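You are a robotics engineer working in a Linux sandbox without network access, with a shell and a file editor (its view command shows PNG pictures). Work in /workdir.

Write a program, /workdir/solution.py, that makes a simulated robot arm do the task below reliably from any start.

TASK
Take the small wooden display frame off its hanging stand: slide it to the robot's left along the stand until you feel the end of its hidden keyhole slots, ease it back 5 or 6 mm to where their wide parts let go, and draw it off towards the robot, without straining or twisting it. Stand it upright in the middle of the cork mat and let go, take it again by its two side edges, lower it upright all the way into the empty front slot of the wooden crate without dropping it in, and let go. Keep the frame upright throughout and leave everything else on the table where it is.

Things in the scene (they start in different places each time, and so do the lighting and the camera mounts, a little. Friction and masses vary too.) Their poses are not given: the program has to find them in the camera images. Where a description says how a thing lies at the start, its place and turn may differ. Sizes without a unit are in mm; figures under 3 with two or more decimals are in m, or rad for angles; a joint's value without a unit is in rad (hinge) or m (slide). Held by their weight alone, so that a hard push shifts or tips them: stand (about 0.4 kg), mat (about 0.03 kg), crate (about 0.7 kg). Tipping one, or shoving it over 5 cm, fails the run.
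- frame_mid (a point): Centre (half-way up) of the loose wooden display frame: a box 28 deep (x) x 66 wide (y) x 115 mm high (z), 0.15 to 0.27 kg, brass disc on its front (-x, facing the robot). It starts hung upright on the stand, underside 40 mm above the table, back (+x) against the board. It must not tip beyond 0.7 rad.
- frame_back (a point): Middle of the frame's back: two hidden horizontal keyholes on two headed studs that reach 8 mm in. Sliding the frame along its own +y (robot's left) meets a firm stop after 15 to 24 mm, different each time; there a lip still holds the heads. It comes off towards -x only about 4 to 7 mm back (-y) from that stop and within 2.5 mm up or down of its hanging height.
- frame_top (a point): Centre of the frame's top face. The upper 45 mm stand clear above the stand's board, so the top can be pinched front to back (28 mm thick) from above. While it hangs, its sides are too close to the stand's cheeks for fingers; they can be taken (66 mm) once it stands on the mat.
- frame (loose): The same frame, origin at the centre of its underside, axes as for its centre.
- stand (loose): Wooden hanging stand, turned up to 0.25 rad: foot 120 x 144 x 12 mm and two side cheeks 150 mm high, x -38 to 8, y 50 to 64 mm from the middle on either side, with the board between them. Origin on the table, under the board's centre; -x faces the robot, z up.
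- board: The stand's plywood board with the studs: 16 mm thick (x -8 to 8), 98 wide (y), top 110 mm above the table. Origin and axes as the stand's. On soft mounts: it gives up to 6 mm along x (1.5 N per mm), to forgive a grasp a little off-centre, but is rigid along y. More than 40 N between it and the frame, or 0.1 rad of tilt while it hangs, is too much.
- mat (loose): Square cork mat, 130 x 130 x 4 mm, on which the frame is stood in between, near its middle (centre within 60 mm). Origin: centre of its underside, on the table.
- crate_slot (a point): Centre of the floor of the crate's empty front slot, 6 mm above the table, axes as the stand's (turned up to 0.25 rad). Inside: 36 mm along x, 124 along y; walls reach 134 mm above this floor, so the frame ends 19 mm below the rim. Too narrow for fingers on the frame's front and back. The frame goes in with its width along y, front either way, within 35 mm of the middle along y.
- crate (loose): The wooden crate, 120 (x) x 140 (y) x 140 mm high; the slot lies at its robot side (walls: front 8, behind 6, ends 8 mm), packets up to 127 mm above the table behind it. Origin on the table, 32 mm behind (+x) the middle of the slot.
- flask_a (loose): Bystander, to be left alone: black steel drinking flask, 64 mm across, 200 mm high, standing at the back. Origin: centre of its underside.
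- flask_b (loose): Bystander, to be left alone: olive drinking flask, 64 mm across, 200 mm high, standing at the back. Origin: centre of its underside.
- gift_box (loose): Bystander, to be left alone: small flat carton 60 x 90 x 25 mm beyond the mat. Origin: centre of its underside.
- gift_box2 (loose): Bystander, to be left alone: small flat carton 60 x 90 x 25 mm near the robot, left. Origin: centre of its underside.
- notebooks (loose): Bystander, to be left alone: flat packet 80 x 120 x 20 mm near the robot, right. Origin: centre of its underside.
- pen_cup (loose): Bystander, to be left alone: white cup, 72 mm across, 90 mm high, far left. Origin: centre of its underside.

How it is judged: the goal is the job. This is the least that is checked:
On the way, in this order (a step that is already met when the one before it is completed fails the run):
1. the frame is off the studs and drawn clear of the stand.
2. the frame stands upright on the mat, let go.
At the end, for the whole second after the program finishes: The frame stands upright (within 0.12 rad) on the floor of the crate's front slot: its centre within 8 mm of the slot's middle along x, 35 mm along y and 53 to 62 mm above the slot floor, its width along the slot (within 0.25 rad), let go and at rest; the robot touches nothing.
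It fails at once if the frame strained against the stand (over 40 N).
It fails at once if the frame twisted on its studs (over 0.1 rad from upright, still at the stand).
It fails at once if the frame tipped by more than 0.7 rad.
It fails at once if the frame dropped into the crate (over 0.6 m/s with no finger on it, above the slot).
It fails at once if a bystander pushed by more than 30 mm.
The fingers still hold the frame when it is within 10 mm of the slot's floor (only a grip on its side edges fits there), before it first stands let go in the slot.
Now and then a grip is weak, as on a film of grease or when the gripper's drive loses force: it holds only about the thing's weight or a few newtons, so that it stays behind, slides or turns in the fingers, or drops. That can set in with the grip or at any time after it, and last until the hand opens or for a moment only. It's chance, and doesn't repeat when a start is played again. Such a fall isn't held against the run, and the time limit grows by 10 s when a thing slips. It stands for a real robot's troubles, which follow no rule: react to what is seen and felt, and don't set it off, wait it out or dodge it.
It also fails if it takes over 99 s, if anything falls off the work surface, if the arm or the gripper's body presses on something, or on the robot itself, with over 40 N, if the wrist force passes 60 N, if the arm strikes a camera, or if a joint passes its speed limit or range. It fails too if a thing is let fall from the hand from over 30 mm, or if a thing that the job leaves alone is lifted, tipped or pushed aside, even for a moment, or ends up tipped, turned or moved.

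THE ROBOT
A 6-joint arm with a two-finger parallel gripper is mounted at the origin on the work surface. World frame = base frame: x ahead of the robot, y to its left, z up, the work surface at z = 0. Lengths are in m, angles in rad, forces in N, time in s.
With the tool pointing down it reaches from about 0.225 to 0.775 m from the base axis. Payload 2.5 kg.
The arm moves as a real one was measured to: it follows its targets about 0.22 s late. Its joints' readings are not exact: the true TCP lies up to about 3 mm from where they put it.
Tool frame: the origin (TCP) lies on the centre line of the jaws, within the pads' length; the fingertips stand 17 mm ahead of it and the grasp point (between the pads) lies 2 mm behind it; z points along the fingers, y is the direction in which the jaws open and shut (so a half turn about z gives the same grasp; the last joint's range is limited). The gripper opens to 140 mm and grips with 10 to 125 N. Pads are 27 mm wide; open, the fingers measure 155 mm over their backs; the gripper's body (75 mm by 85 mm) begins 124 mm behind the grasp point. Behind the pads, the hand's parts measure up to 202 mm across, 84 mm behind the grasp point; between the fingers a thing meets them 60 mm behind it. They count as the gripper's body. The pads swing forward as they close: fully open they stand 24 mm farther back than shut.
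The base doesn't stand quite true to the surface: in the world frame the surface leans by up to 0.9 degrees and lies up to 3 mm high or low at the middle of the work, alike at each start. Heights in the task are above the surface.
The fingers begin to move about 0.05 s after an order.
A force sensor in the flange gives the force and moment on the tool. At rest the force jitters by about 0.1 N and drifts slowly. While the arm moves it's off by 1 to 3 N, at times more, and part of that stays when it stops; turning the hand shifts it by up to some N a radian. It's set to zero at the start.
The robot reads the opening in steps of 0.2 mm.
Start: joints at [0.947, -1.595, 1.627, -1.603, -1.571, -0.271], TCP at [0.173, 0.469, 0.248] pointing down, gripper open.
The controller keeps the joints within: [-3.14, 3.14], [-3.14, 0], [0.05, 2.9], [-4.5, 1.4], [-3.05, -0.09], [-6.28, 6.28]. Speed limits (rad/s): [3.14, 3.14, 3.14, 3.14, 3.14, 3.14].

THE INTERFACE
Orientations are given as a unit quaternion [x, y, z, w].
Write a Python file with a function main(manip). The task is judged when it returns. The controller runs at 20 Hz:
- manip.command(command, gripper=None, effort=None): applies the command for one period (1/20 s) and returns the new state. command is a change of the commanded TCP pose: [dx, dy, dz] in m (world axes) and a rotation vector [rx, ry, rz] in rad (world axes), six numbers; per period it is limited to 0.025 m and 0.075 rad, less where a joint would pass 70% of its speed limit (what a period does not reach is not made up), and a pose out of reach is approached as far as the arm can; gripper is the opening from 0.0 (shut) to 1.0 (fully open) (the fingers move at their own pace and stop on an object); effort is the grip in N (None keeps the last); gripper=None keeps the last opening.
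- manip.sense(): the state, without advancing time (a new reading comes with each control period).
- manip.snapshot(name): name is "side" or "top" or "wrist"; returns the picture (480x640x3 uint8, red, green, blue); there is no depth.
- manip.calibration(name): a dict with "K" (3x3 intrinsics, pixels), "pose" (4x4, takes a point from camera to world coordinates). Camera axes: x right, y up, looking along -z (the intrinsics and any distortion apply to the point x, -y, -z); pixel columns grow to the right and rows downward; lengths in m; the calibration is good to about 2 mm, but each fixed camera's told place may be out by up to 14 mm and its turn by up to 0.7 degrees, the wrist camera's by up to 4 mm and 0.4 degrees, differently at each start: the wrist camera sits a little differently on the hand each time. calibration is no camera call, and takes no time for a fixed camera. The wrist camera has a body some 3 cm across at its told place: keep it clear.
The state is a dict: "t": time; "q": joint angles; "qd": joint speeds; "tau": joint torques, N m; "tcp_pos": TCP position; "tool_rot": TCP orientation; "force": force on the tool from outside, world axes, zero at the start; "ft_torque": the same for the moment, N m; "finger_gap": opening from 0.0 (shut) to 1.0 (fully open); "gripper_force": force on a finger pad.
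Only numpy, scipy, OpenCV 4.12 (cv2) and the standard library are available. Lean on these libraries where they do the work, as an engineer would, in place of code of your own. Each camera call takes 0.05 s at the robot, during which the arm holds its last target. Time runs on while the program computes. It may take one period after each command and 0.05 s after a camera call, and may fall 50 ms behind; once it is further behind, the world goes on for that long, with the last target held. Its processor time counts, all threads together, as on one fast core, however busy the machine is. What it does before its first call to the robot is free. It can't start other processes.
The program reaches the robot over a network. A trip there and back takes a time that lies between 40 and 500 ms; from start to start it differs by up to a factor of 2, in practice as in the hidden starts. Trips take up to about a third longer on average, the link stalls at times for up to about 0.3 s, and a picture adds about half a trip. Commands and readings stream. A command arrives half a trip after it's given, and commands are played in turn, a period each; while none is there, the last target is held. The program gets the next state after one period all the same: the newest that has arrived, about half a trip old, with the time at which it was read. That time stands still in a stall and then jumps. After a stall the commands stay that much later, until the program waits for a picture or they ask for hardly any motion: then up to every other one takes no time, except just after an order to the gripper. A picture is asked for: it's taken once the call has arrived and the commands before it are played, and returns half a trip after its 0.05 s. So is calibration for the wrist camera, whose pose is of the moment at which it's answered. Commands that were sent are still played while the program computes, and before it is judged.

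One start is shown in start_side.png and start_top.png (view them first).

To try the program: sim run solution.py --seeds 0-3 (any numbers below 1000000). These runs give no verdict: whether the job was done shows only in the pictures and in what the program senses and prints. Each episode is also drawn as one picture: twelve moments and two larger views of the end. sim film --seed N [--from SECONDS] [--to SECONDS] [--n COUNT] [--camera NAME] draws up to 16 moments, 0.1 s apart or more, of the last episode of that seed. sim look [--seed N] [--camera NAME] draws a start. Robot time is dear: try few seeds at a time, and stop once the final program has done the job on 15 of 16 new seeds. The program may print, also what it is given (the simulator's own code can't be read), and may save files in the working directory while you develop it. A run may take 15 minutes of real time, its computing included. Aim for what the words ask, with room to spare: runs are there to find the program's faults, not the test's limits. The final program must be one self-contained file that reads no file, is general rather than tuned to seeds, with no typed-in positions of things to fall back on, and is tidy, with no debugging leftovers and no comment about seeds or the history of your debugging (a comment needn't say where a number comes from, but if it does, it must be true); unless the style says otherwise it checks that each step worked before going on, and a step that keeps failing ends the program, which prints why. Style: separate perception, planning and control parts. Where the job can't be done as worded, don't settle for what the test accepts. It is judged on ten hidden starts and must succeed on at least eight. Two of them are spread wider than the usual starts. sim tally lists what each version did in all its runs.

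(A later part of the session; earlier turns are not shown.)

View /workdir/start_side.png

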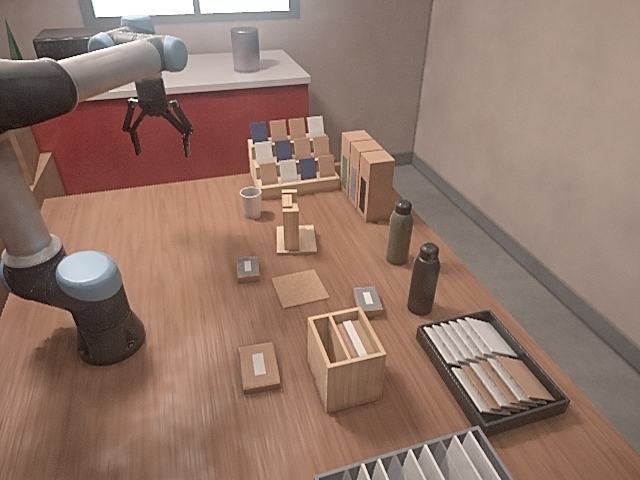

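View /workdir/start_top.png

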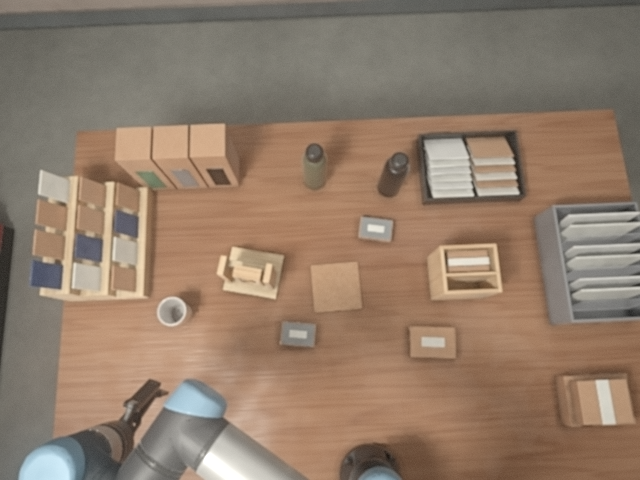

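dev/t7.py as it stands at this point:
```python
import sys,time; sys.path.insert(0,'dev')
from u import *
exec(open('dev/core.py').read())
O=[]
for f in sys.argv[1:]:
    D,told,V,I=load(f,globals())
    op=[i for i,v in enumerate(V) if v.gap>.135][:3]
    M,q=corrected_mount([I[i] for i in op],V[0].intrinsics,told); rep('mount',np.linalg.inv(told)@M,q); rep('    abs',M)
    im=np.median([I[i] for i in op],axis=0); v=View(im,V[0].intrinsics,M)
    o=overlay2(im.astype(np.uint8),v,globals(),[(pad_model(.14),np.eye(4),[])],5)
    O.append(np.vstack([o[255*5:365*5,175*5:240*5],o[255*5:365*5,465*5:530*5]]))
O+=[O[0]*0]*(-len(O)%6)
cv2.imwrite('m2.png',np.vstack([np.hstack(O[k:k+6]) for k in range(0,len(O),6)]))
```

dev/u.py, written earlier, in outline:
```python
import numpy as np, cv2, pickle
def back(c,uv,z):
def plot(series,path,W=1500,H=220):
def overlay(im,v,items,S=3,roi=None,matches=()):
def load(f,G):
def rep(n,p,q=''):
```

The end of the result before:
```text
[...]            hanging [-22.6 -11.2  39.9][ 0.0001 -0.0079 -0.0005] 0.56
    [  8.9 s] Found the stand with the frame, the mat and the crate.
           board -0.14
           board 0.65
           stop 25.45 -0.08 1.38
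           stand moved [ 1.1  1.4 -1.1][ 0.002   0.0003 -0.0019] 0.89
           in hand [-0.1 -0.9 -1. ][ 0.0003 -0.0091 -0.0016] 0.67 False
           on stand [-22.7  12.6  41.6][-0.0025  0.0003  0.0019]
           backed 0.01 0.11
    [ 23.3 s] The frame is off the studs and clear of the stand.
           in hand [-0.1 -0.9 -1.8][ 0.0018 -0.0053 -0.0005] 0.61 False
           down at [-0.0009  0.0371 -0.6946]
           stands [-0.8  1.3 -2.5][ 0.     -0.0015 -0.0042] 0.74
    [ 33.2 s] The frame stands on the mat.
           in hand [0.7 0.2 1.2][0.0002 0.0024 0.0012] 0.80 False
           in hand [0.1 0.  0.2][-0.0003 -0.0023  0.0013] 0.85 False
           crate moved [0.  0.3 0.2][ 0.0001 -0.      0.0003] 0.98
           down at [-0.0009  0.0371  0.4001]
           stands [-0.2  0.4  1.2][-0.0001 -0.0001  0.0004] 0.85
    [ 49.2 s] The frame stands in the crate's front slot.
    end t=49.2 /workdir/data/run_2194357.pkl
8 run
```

```bash
cd /workdir; ls -t data | head -12; python3 dev/t7.py data/run_2192568.pkl data/run_2193160.pkl data/run_2193450.pkl data/run_2194074.pkl data/run_2194030.pkl; sim film --seed 11 --from 10 --to 42 --n 16 --camera wrist;  sim film --seed 11 --from 10 --to 86 --n 16 --camera side
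```

View /workdir/m2.png

```text
run_2194357.pkl
run_2194074.pkl
run_2194030.pkl
run_2193450.pkl
run_2193209.pkl
run_2193160.pkl
run_2192568.pkl
run_2189718.pkl
run_2189462.pkl
run_2189408.pkl
run_2189374.pkl
run_2185155.pkl
mount [ 1.6  1.  -0.2] [ 0.001  -0.0022 -0.006 ] 0.0
    abs [  73.4  -14.7 -206.8] [2.0982 2.1109 0.2283] 
mount [ 0.3 -0.9 -5.3] [0.0003 0.001  0.0038] 0.5
    abs [  70.4  -16.  -202.2] [2.1096 2.1025 0.2337] 
mount [-0.8  1.2 -2.6] [0.0015 0.0011 0.0011] 0.5
    abs [  73.   -17.1 -204.4] [2.1073 2.106  0.2324] 
mount [ 2.9 -0.1 -4.7] [ 0.0008 -0.001   0.005 ] 0.5
    abs [  71.3  -13.4 -202.7] [2.1106 2.1004 0.2312] 
mount [ 0.4  2.  -3.5] [0.0019 0.0022 0.0052] 0.5
    abs [  73.6  -15.9 -203.4] [2.1124 2.1026 0.2336] 
picture: /workdir/pics/part_1_11.png
picture: /workdir/pics/part_2_11.png
```

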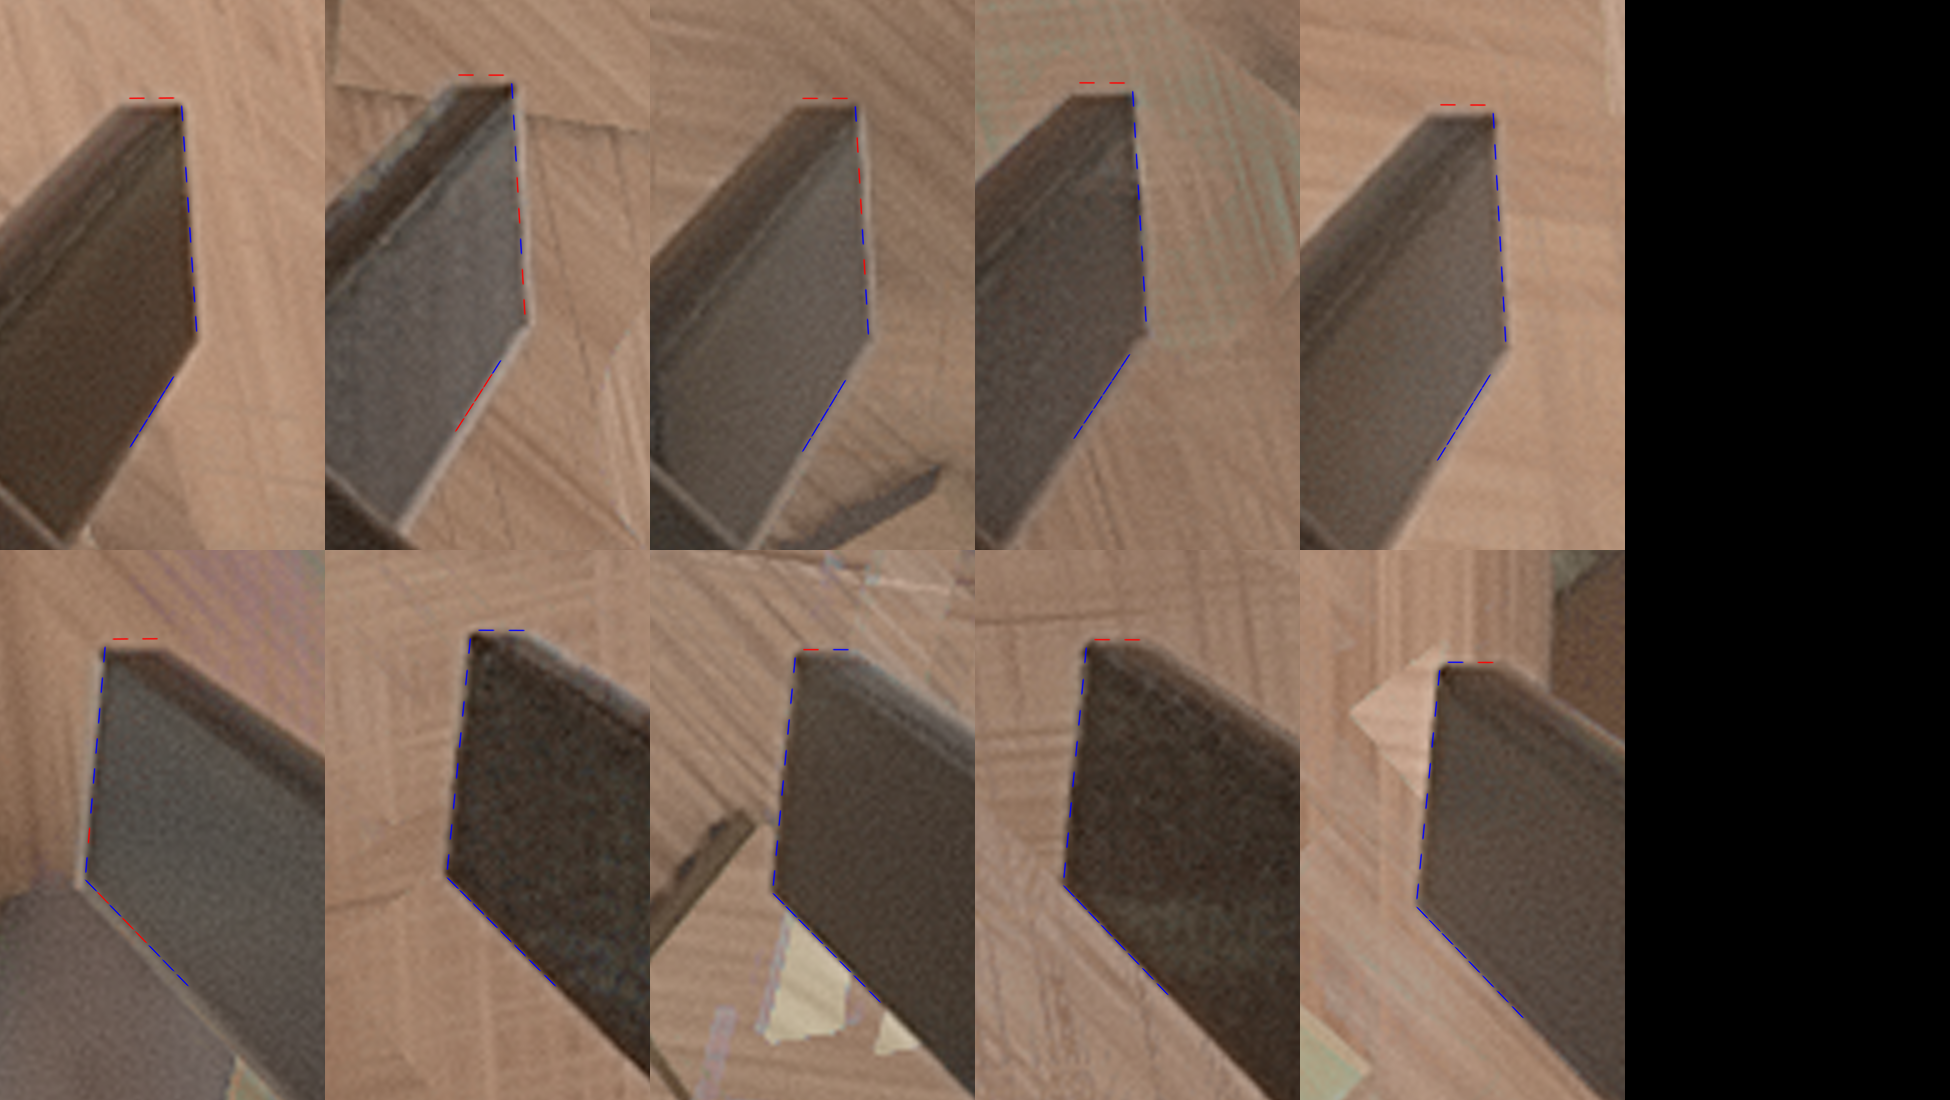

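View /workdir/pics/part_1_11.png

View /workdir/pics/part_2_11.png

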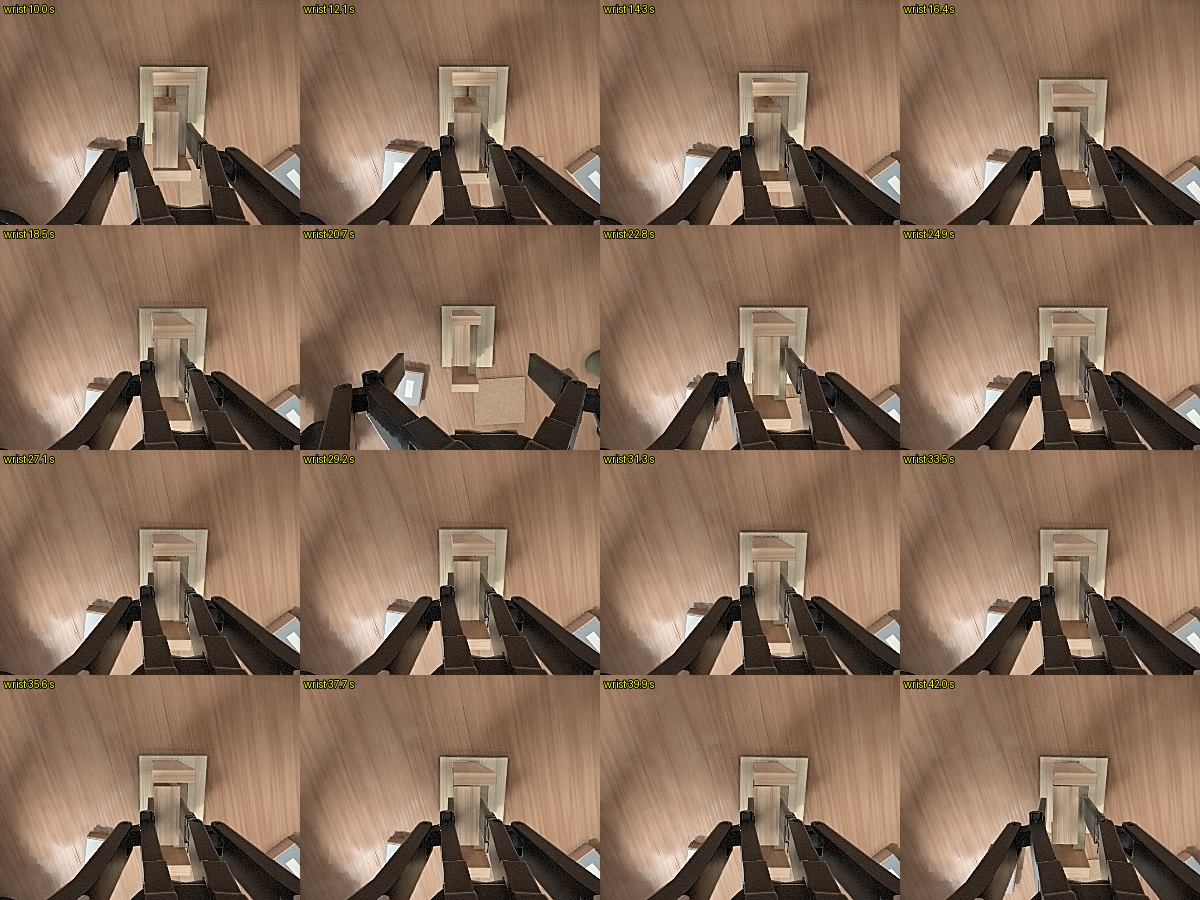

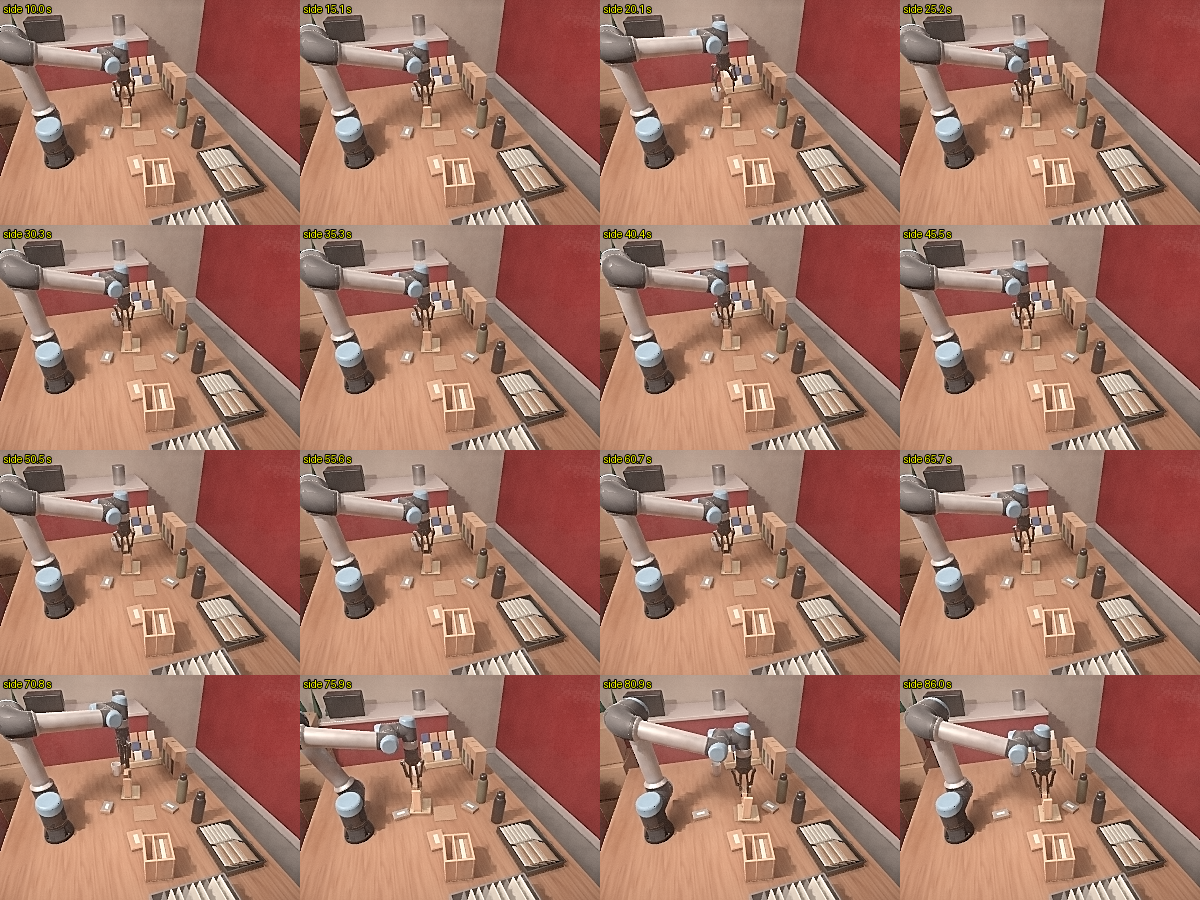

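```bash
cd /workdir; cat > dev/t11.py <<'E'
import sys; sys.path.insert(0,'dev')
from u import *
S=[]
for f in sys.argv[1:]:
    D=pickle.load(open(f,'rb')); L=[s for _,_,s in D['log'] if s['gripper_force']>8]; t=[s['t'] for s in L]
    g=np.array([s['gripper_force'] for s in L]); p=np.array([s['finger_gap']<.3 for s in L]); g[p]-=g[p][2]; g[~p]-=g[~p][2]
    S.append((f,t,np.c_[np.clip(g,-2,1)*3,np.clip([s['force'][2] for s in L],-6,3)]))
plot(S,'m.png',W=1800,H=260)
E
python3 dev/t11.py data/run_2193*.pkl data/run_2194*.pkl
```

View /workdir/m.png

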